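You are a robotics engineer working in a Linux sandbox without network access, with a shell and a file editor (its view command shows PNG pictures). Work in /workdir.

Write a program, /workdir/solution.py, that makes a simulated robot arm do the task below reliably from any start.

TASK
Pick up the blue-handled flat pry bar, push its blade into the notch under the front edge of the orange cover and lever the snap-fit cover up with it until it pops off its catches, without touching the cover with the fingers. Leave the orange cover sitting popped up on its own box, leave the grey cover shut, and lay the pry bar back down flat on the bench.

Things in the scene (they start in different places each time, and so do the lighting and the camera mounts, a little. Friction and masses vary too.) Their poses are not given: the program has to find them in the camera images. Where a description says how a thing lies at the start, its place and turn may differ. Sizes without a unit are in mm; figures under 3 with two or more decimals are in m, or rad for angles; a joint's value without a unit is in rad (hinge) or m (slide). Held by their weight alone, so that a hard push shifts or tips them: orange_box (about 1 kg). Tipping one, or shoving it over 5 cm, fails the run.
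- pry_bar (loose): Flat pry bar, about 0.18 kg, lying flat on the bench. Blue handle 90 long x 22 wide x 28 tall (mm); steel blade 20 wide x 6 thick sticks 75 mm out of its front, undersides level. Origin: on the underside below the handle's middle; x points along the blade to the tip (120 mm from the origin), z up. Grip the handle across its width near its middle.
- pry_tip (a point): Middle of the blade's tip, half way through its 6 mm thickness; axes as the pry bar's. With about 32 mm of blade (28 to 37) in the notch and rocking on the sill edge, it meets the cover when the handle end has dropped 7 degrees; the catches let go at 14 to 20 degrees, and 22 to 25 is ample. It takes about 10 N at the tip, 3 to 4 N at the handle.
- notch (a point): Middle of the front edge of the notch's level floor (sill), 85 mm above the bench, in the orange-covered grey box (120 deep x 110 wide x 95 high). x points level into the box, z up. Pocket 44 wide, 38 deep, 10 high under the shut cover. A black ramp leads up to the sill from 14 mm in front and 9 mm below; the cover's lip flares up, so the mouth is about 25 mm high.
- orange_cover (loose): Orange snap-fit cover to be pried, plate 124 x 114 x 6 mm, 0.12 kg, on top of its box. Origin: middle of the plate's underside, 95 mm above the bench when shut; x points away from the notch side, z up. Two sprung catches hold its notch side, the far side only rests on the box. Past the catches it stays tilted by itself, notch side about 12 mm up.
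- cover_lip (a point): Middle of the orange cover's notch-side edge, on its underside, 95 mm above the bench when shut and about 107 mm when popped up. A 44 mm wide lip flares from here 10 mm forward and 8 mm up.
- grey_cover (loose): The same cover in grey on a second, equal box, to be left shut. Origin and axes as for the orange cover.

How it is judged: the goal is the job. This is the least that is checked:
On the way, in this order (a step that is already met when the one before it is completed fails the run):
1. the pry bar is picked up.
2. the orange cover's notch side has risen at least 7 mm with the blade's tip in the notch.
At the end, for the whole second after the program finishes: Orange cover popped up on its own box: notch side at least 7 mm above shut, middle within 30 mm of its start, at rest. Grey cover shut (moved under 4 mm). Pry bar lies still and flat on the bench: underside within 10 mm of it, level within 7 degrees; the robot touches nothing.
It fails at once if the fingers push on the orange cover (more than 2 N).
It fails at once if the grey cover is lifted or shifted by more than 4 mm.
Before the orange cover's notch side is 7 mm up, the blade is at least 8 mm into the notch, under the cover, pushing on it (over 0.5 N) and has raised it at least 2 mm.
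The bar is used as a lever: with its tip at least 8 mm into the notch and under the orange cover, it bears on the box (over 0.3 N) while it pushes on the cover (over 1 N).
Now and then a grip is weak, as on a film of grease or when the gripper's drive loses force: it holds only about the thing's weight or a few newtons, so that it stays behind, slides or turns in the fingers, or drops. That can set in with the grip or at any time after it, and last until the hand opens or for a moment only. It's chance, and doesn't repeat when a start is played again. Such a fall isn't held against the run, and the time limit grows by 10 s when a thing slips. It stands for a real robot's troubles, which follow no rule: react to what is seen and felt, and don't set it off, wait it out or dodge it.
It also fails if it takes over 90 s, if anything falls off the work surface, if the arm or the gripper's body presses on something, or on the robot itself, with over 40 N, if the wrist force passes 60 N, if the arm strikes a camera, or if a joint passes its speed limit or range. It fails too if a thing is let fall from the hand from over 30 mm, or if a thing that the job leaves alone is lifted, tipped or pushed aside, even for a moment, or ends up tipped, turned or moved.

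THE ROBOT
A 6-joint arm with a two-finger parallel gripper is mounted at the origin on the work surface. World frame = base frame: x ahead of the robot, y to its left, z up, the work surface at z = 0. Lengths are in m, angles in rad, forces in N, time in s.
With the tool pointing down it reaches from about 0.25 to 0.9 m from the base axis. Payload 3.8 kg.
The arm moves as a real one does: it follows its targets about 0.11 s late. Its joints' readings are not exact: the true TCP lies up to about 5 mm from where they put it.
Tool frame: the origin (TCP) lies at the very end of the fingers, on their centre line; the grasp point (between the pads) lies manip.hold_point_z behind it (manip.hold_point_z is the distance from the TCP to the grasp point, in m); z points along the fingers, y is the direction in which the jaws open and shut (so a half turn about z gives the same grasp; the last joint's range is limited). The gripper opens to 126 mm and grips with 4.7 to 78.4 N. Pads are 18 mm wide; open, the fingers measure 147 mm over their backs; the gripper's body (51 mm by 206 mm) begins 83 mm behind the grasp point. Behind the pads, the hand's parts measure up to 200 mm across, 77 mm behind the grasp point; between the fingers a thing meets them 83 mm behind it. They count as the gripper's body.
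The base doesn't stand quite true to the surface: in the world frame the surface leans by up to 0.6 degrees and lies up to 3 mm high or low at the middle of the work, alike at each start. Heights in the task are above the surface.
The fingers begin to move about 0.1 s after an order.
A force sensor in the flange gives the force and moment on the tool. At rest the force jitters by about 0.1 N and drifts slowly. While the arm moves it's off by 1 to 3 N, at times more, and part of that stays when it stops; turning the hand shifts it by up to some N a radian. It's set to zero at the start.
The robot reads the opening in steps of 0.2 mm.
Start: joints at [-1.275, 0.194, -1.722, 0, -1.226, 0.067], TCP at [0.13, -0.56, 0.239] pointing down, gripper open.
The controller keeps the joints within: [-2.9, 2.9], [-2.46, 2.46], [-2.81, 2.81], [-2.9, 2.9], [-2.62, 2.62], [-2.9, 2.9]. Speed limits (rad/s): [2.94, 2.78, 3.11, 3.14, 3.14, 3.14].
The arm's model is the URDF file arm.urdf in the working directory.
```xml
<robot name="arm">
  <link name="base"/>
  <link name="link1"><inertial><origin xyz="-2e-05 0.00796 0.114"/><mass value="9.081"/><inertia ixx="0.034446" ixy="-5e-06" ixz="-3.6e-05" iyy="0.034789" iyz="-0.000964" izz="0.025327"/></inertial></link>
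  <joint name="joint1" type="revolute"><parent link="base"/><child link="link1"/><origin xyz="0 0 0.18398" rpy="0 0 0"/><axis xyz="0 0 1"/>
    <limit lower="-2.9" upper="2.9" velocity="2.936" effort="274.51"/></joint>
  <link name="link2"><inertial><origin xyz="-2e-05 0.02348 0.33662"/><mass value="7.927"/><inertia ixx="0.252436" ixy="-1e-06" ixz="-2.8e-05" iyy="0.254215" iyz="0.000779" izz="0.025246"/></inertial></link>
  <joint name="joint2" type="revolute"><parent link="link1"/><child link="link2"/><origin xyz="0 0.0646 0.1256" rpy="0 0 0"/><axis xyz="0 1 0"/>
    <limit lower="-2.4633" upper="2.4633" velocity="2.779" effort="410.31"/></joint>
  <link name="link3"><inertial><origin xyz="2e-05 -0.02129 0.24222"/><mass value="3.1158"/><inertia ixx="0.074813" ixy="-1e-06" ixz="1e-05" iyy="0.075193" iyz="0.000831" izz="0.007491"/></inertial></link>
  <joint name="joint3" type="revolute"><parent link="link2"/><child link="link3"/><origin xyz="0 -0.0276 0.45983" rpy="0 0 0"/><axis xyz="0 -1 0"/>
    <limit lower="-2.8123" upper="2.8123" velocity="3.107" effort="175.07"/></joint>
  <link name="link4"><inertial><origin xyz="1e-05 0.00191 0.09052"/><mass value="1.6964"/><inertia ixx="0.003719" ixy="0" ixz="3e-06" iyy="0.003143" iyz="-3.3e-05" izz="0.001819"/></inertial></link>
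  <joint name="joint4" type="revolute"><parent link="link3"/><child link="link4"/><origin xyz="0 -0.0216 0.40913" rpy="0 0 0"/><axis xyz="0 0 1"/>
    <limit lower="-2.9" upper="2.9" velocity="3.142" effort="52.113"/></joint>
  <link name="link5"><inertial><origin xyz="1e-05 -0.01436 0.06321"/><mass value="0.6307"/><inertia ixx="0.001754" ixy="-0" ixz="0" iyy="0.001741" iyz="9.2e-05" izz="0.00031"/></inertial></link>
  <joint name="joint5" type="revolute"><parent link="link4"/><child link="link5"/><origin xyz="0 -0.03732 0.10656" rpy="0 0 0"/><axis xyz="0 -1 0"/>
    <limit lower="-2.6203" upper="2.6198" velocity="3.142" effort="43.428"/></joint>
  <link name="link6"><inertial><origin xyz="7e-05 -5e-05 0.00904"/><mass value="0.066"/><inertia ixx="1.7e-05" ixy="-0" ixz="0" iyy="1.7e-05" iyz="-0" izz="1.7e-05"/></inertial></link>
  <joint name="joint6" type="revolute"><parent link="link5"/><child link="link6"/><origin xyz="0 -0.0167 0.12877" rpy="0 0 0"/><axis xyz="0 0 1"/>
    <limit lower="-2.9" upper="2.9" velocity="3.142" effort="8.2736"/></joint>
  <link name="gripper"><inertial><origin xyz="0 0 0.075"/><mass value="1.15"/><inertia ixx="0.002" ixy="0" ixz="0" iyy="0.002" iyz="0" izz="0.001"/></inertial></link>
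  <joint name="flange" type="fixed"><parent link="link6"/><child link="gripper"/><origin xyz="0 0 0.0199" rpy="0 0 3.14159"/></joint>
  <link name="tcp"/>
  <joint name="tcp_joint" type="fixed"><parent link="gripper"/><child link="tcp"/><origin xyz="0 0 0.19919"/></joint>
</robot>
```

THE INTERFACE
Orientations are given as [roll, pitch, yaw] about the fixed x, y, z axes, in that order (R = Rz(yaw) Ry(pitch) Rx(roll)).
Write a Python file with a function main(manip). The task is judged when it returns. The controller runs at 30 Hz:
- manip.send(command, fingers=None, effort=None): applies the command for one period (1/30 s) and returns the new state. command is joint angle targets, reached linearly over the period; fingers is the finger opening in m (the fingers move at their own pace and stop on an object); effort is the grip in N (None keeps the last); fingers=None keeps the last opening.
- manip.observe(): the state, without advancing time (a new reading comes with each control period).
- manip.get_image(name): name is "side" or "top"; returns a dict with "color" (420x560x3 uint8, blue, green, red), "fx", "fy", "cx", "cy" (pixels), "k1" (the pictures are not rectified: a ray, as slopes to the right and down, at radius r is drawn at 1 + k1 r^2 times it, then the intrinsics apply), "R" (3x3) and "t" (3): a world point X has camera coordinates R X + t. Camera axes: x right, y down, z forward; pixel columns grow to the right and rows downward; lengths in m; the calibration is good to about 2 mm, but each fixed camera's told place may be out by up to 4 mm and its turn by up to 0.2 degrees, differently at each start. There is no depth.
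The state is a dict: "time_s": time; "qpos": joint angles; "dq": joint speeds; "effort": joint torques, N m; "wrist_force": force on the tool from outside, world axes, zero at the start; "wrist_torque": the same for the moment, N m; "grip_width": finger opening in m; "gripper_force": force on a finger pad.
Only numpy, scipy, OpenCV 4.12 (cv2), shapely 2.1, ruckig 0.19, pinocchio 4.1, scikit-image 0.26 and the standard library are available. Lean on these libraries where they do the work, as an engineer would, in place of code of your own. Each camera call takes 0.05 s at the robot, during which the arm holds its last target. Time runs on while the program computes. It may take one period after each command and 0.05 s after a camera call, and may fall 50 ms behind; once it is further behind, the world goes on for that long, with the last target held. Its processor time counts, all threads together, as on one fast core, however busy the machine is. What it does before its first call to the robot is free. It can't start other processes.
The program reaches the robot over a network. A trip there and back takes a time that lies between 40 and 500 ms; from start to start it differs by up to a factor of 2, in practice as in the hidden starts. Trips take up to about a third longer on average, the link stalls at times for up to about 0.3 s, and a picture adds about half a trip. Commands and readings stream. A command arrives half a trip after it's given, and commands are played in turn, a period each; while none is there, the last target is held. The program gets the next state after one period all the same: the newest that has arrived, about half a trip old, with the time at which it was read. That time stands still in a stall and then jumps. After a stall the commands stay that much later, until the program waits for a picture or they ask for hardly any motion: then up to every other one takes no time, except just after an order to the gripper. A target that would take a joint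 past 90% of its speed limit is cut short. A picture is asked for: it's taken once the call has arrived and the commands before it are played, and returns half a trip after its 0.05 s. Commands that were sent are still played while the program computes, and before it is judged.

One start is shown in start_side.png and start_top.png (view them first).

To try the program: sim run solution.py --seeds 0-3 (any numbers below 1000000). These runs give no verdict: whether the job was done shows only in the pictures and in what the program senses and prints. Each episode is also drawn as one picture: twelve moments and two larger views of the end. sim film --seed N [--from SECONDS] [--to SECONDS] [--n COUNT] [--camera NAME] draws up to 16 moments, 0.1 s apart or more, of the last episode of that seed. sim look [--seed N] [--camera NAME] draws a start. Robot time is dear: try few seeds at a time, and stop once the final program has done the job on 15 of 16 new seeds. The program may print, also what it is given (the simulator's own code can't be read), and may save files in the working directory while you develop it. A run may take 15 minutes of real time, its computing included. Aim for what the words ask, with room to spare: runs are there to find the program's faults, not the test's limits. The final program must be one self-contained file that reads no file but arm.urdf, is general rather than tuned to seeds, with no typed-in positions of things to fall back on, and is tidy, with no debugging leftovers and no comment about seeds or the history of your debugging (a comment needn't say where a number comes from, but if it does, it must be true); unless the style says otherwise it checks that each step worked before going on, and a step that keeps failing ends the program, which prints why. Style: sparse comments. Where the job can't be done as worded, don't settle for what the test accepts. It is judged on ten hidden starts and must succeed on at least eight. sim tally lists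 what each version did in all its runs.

View /workdir/start_side.png

View /workdir/start_top.png

```bash
cd /workdir; ls -la; sim --help; cat arm.urdf | head -50; nproc
```

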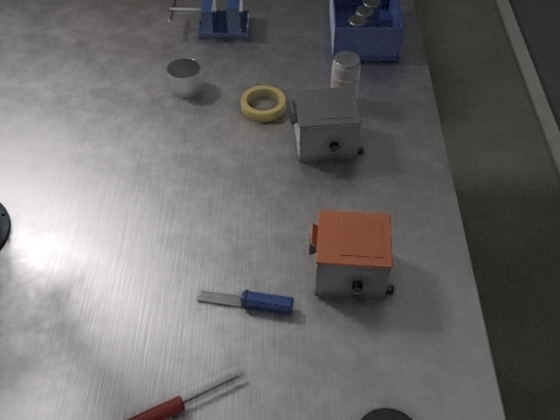

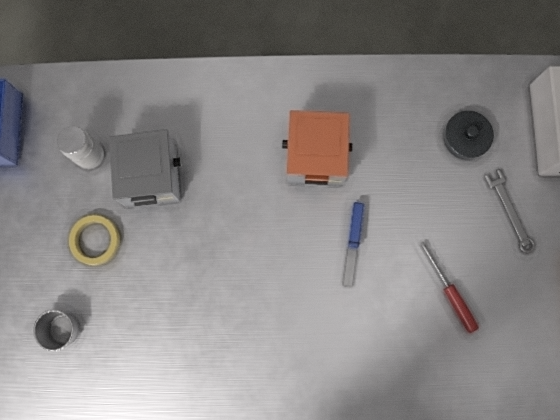

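```text
total 564
drwxr-xr-x  3 agent agent   4096 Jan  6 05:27 .
drwxr-xr-x 23 root  root    4096 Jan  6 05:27 ..
-rw-r--r--  1 agent agent   3054 Jan  1  1970 arm.urdf
drwxr-xr-x  2 agent agent   4096 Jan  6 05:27 pics
-rw-r--r--  1 agent agent 278929 Jan  1  1970 start_side.png
-rw-r--r--  1 agent agent 276625 Jan  1  1970 start_top.png
usage: sim [-h] {run,look,film,tally} ...

positional arguments:
  {run,look,film,tally}

options:
  -h, --help            show this help message and exit
<robot name="arm">
  <link name="base"/>
  <link name="link1"><inertial><origin xyz="-2e-05 0.00796 0.114"/><mass value="9.081"/><inertia ixx="0.034446" ixy="-5e-06" ixz="-3.6e-05" iyy="0.034789" iyz="-0.000964" izz="0.025327"/></inertial></link>
  <joint name="joint1" type="revolute"><parent link="base"/><child link="link1"/><origin xyz="0 0 0.18398" rpy="0 0 0"/><axis xyz="0 0 1"/>
    <limit lower="-2.9" upper="2.9" velocity="2.936" effort="274.51"/></joint>
  <link name="link2"><inertial><origin xyz="-2e-05 0.02348 0.33662"/><mass value="7.927"/><inertia ixx="0.252436" ixy="-1e-06" ixz="-2.8e-05" iyy="0.254215" iyz="0.000779" izz="0.025246"/></inertial></link>
  <joint name="joint2" type="revolute"><parent link="link1"/><child link="link2"/><origin xyz="0 0.0646 0.1256" rpy="0 0 0"/><axis xyz="0 1 0"/>
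    <limit lower="-2.4633" upper="2.4633" velocity="2.779" effort="410.31"/></joint>
  <link name="link3"><inertial><origin xyz="2e-05 -0.02129 0.24222"/><mass value="3.1158"/><inertia ixx="0.074813" ixy="-1e-06" ixz="1e-05" iyy="0.075193" iyz="0.000831" izz="0.007491"/></inertial></link>
  <joint name="joint3" type="revolute"><parent link="link2"/><child link="link3"/><origin xyz="0 -0.0276 0.45983" rpy="0 0 0"/><axis xyz="0 -1 0"/>
    <limit lower="-2.8123" upper="2.8123" velocity="3.107" effort="175.07"/></joint>
  <link name="link4"><inertial><origin xyz="1e-05 0.00191 0.09052"/><mass value="1.6964"/><inertia ixx="0.003719" ixy="0" ixz="3e-06" iyy="0.003143" iyz="-3.3e-05" izz="0.001819"/></inertial></link>
  <joint name="joint4" type="revolute"><parent link="link3"/><child link="link4"/><origin xyz="0 -0.0216 0.40913" rpy="0 0 0"/><axis xyz="0 0 1"/>
    <limit lower="-2.9" upper="2.9" velocity="3.142" effort="52.113"/></joint>
  <link name="link5"><inertial><origin xyz="1e-05 -0.01436 0.06321"/><mass value="0.6307"/><inertia ixx="0.001754" ixy="-0" ixz="0" iyy="0.001741" iyz="9.2e-05" izz="0.00031"/></inertial></link>
  <joint name="joint5" type="revolute"><parent link="link4"/><child link="link5"/><origin xyz="0 -0.03732 0.10656" rpy="0 0 0"/><axis xyz="0 -1 0"/>
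    <limit lower="-2.6203" upper="2.6198" velocity="3.142" effort="43.428"/></joint>
  <link name="link6"><inertial><origin xyz="7e-05 -5e-05 0.00904"/><mass value="0.066"/><inertia ixx="1.7e-05" ixy="-0" ixz="0" iyy="1.7e-05" iyz="-0" izz="1.7e-05"/></inertial></link>
  <joint name="joint6" type="revolute"><parent link="link5"/><child link="link6"/><origin xyz="0 -0.0167 0.12877" rpy="0 0 0"/><axis xyz="0 0 1"/>
    <limit lower="-2.9" upper="2.9" velocity="3.142" effort="8.2736"/></joint>
  <link name="gripper"><inertial><origin xyz="0 0 0.075"/><mass value="1.15"/><inertia ixx="0.002" ixy="0" ixz="0" iyy="0.002" iyz="0" izz="0.001"/></inertial></link>
  <joint name="flange" type="fixed"><parent link="link6"/><child link="gripper"/><origin xyz="0 0 0.0199" rpy="0 0 3.14159"/></joint>
  <link name="tcp"/>
  <joint name="tcp_joint" type="fixed"><parent link="gripper"/><child link="tcp"/><origin xyz="0 0 0.19919"/></joint>
</robot>4
```

```bash
cd /workdir; for c in run look film tally; do sim $c --help; done; ls pics; for s in 1 2 3 4 5 6; do sim look --seed $s; done; ls pics; which python python3; python3 -c "import cv2,pinocchio,matplotlib"
```

```text
usage: sim run [-h] [--seeds SEEDS] [--film] program

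positional arguments:
  program

options:
  -h, --help     show this help message and exit
  --seeds SEEDS
  --film
usage: sim look [-h] [--seed SEED] [--camera CAMERA]

options:
  -h, --help       show this help message and exit
  --seed SEED
  --camera CAMERA
usage: sim film [-h] [--seed SEED] [--from START] [--to STOP] [--n N]
                [--camera CAMERA]

options:
  -h, --help       show this help message and exit
  --seed SEED
  --from START
  --to STOP
  --n N
  --camera CAMERA
usage: sim tally [-h] [program]

positional arguments:
  program

options:
  -h, --help  show this help message and exit
picture: /workdir/pics/look_1.png
picture: /workdir/pics/look_2.png
picture: /workdir/pics/look_3.png
picture: /workdir/pics/look_4.png
picture: /workdir/pics/look_5.png
picture: /workdir/pics/look_6.png
look_1.png
look_2.png
look_3.png
look_4.png
look_5.png
look_6.png
/bin/python
/bin/python3
Traceback (most recent call last):
  File "<string>", line 1, in <module>
    import cv2,pinocchio,matplotlib
ModuleNotFoundError: No module named 'matplotlib'
```

```bash
cd /workdir; python3 -c "
import cv2,numpy as np
im=[cv2.imread(f'pics/look_{i}.png') for i in range(1,7)]
print(im[0].shape)
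cv2.imwrite('m.png',np.vstack([np.hstack(im[i:i+2]) for i in (0,2,4)]))"
```

View /workdir/m.png

```text
(420, 560, 3)
```

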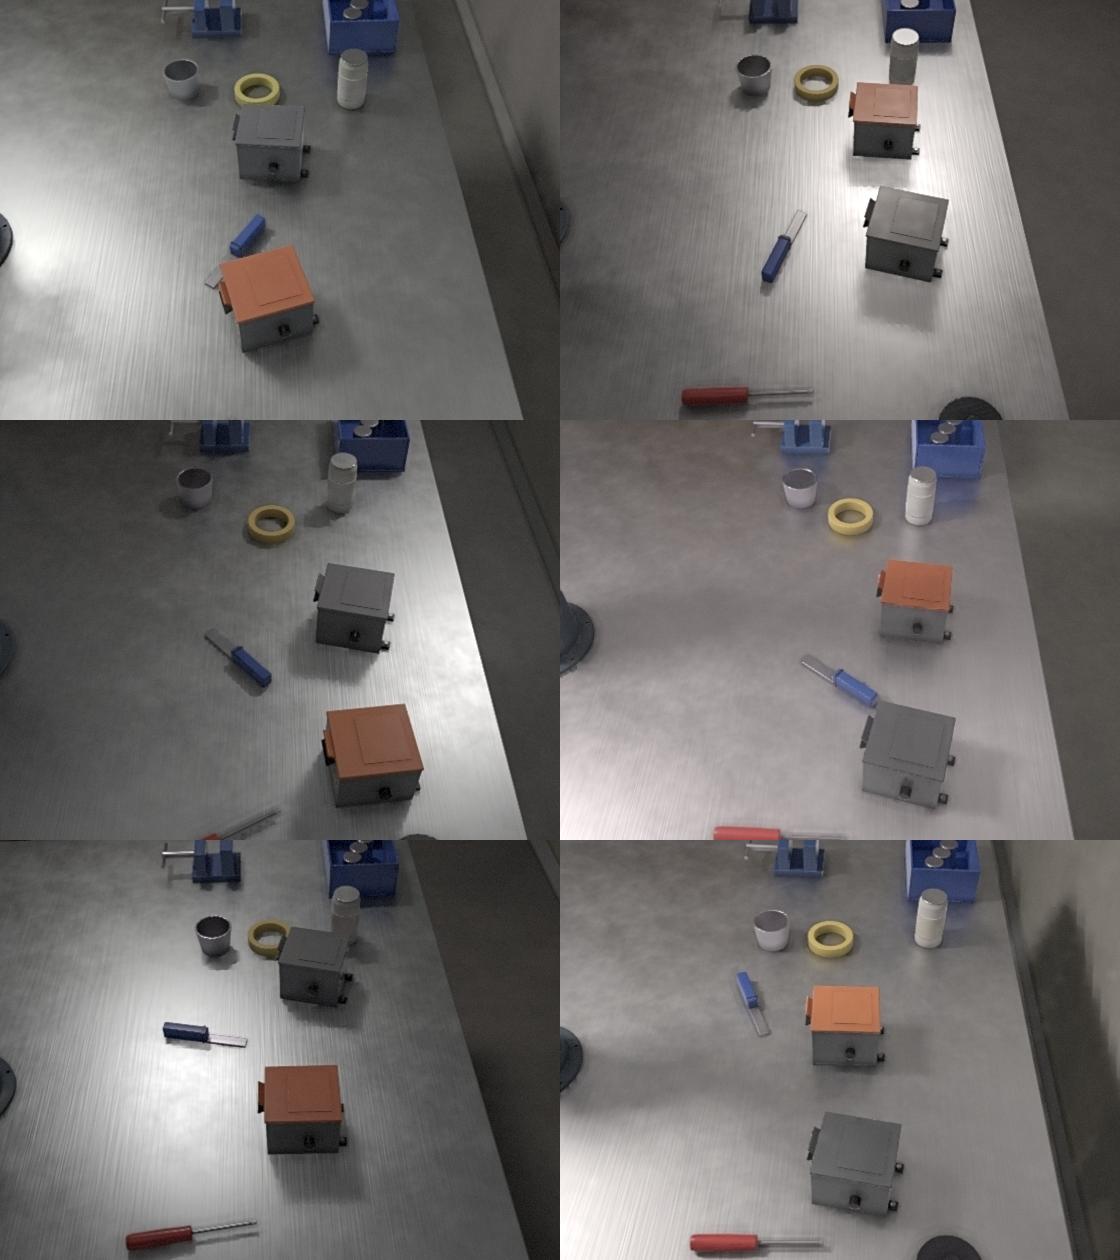

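```bash
cd /workdir; mkdir -p data; cat > grab.py <<'E'
import pickle,os,time
def main(manip):
    s=manip.observe()
    d={n:manip.get_image(n) for n in('side','top')}
    d['top2']=manip.get_image('top')
    d['s']=s
    s2=manip.observe()
    print(s,s2['time_s'],manip.hold_point_z,[a for a in dir(manip) if a[0]!='_'])
    for n in('side','top'): print({k:v for k,v in d[n].items() if k!='color'}, -d[n]['R'].T@d[n]['t'] if hasattr(d[n]['R'],'T') else '')
    pickle.dump(d,open(f'data/g_{time.time_ns()}.pkl','wb'))
E
time sim run grab.py --seeds 0-11 > grab.log; head -60 grab.log; ls data
```

```text
seed 0: ran (2.54 s)
  peaks (forces smoothed over 0.04 s; joint_speed as a share of its limit): {'wrist_N': 0.07, 'joint_speed': 0.0}
  printed:
    {'time_s': 0.0, 'qpos': array([-1.27479986e+00,  1.94205599e-01, -1.72329251e+00,  7.81284379e-05,
           -1.22569909e+00,  6.71911849e-02]), 'dq': array([ 2.69183518e-04, -9.68770902e-06,  1.00640347e-02, -3.39480774e-04,
           -7.34433927e-04, -1.36192127e-04]), 'effort': array([-1.42770275e-01, -3.40233695e+01,  3.42897709e+01, -8.95815633e-01,
           -6.86047311e-03,  1.39426720e-03]), 'wrist_force': array([0., 0., 0.]), 'wrist_torque': array([-7.25016618e-05, -1.02012154e-03,  6.17082131e-04]), 'gripper_force': 0.0, 'grip_width': 0.126251} 1.1 0.0115 ['PlanningError', 'get_image', 'hold_point_z', 'observe', 'send']
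    {'fx': 653.6121933721028, 'fy': 653.6121933721028, 'cx': 284.25038607565796, 'cy': 206.55696042455503, 'k1': 0.01966770613237505, 'R': array([[ 0.99996931, -0.00266917,  0.00736552],
           [ 0.00283503, -0.75316079, -0.65783037],
           [ 0.00730328,  0.65783106, -0.75313011]]), 't': array([-0.60596796,  0.04716777,  1.19877899])} [ 0.59706063 -0.75468658  0.93832821]
    {'fx': 615.4383658743419, 'fy': 615.4383658743419, 'cx': 270.23615637321785, 'cy': 210.36770668839839, 'k1': -0.1374296255013365, 'R': array([[-0.00588689, -0.99997021, -0.0049931 ],
           [-0.9863454 ,  0.00662835, -0.16455644],
           [ 0.16458463,  0.0039562 , -0.98635503]]), 't': array([-0.00497124,  0.6081951 ,  1.12358832])} [ 0.4149358  -0.01344756  1.20831459]
seed 1: ran (2.29 s)
  peaks (forces smoothed over 0.04 s; joint_speed as a share of its limit): {'wrist_N': 0.07, 'joint_speed': 0.0}
  printed:
    {'time_s': 0.0, 'qpos': array([-1.27479586e+00,  1.94209266e-01, -1.72329809e+00,  7.41454982e-05,
           -1.22569796e+00,  6.72017687e-02]), 'dq': array([-2.61680051e-04,  3.64534083e-04,  1.01772588e-02, -5.19322319e-05,
            7.42793679e-04,  5.33635786e-04]), 'effort': array([-1.42006091e-01, -3.40279905e+01,  3.42915151e+01, -8.95292298e-01,
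           -2.96636347e-03,  3.26630806e-03]), 'wrist_force': array([0., 0., 0.]), 'wrist_torque': array([0.01182379, 0.00788207, 0.00445533]), 'gripper_force': 0.0, 'grip_width': 0.126251} 0.8917 0.0115 ['PlanningError', 'get_image', 'hold_point_z', 'observe', 'send']
    {'fx': 653.6121933721028, 'fy': 653.6121933721028, 'cx': 284.25038607565796, 'cy': 206.55696042455503, 'k1': 0.01966770613237505, 'R': array([[ 0.99944675, -0.02838254, -0.01733871],
           [-0.03283618, -0.7591185 , -0.65012375],
           [ 0.00529003,  0.6503334 , -0.75963049]]), 't': array([-0.6007223 ,  0.07696438,  1.20188124])} [ 0.59655918 -0.74024845  0.95260626]
    {'fx': 615.4383658743419, 'fy': 615.4383658743419, 'cx': 270.23615637321785, 'cy': 210.36770668839839, 'k1': -0.1374296255013365, 'R': array([[-0.01996063, -0.99975214, -0.00986027],
           [-0.98473599,  0.02136449, -0.1727385 ],
           [ 0.17290634,  0.0062618 , -0.98491837]]), 't': array([0.01633378, 0.60650468, 1.14333203])} [ 0.39988366 -0.00378725  1.23101648]
seed 2: ran (2.44 s)
  peaks (forces smoothed over 0.04 s; joint_speed as a share of its limit): {'wrist_N': 0.07, 'joint_speed': 0.0}
  printed:
    {'time_s': 0.0, 'qpos': array([-1.27479047e+00,  1.94209403e-01, -1.72329551e+00,  7.77552980e-05,
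           -1.22570231e+00,  6.72049789e-02]), 'dq': array([-0.00035741, -0.00011476,  0.01132098,  0.000257  ,  0.00037082,
           -0.00070067]), 'effort': array([-1.42757615e-01, -3.40310968e+01,  3.42896332e+01, -8.95885885e-01,
           -6.54071447e-03, -2.55374793e-03]), 'wrist_force': array([0., 0., 0.]), 'wrist_torque': array([-0.00018151,  0.00171774,  0.00129534]), 'gripper_force': 0.0, 'grip_width': 0.126251} 1.0167 0.0115 ['PlanningError', 'get_image', 'hold_point_z', 'observe', 'send']
    {'fx': 653.6121933721028, 'fy': 653.6121933721028, 'cx': 284.25038607565796, 'cy': 206.55696042455503, 'k1': 0.01966770613237505, 'R': array([[ 0.99976466, -0.01915162,  0.01019017],
           [-0.00846042, -0.77674041, -0.62976404],
           [ 0.01997612,  0.62952962, -0.77671965]]), 't': array([-0.61617495,  0.04541615,  1.20911486])} [ 0.59226075 -0.73769781  0.97402365]
    {'fx': 615.4383658743419, 'fy': 615.4383658743419, 'cx': 270.23615637321785, 'cy': 210.36770668839839, 'k1': -0.1374296255013365, 'R': array([[ 0.01472839, -0.99967143,  0.02097887],
           [-0.98574773, -0.01803335, -0.16726093],
           [ 0.1675843 , -0.01821639, -0.98568944]]), 't': array([-0.01782664,  0.6104117 ,  1.14818306])} [0.40955705 0.01410273 1.23422393]
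seed 3: ran (2.31 s)
  peaks (forces smoothed over 0.04 s; joint_speed as a share of its limit): {'wrist_N': 0.07, 'joint_speed': 0.0}
  printed:
    {'time_s': 0.0, 'qpos': array([-1.27479435e+00,  1.94208683e-01, -1.72329951e+00,  7.73005689e-05,
           -1.22569257e+00,  6.71996604e-02]), 'dq': array([-0.00048384,  0.00061277,  0.01091681,  0.00040981, -0.00024599,
           -0.00052039]), 'effort': array([-1.45707053e-01, -3.40363157e+01,  3.42888393e+01, -8.91932347e-01,
           -4.87779519e-03, -5.20675767e-04]), 'wrist_force': array([0., 0., 0.]), 'wrist_torque': array([-0.00930821,  0.00145792,  0.00709588]), 'gripper_force': 0.0, 'grip_width': 0.126251} 0.9083 0.0115 ['PlanningError', 'get_image', 'hold_point_z', 'observe', 'send']
    {'fx': 653.6121933721028, 'fy': 653.6121933721028, 'cx': 284.25038607565796, 'cy': 206.55696042455503, 'k1': 0.01966770613237505, 'R': array([[ 0.99990738, -0.01144069,  0.00737167],
           [-0.00392409, -0.76098271, -0.64876029],
           [ 0.01303198,  0.64867128, -0.76095712]]), 't': array([-0.59189782,  0.05333064,  1.18173907])} [ 0.57665187 -0.73274822  0.93821484]
    {'fx': 615.4383658743419, 'fy': 615.4383658743419, 'cx': 270.23615637321785, 'cy': 210.36770668839839, 'k1': -0.1374296255013365, 'R': array([[ 0.02315179, -0.99961875, -0.01504503],
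           [-0.99010796, -0.02084321, -0.13875084],
           [ 0.13838435,  0.01810854, -0.99021303]]), 't': array([0.00597056, 0.58999664, 1.16489875])} [ 0.42281838 -0.0028289   1.23545028]
seed 4: ran (2.45 s)
  peaks (forces smoothed over 0.04 s; joint_speed as a share of its limit): {'wrist_N': 0.07, 'joint_speed': 0.0}
  printed:
    {'time_s': 0.0, 'qpos': array([-1.27479492e+00,  1.94209435e-01, -1.72329664e+00,  8.05090261e-05,
           -1.22569712e+00,  6.71993876e-02]), 'dq': array([-1.98598607e-04,  4.10993087e-04,  1.06144478e-02, -3.62646989e-04,
           -4.48653735e-04,  4.64160570e-05]), 'effort': array([-1.43372181e-01, -3.40338310e+01,  3.42888235e+01, -8.94488415e-01,
           -9.69223674e-03, -1.94371010e-03]), 'wrist_force': array([0., 0., 0.]), 'wrist_torque': array([ 0.00165121, -0.0030883 ,  0.01445174]), 'gripper_force': 0.0, 'grip_width': 0.126251} 1.05 0.0115 ['PlanningError', 'get_image', 'hold_point_z', 'observe', 'send']
    {'fx': 653.6121933721028, 'fy': 653.6121933721028, 'cx': 284.25038607565796, 'cy': 206.55696042455503, 'k1': 0.01966770613237505, 'R': array([[ 0.99881484,  0.04860191,  0.00260236],
g_1799213357041614070.pkl
g_1799213357389405539.pkl
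g_1799213357792024825.pkl
g_1799213357819525413.pkl
g_1799213361545659581.pkl
g_1799213361738651490.pkl
g_1799213362369330012.pkl
g_1799213362670483174.pkl
g_1799213365978942037.pkl
g_1799213366283071449.pkl
g_1799213366437620020.pkl
g_1799213366642578077.pkl

real	0m14.384s
user	0m0.028s
sys	0m0.004s
```

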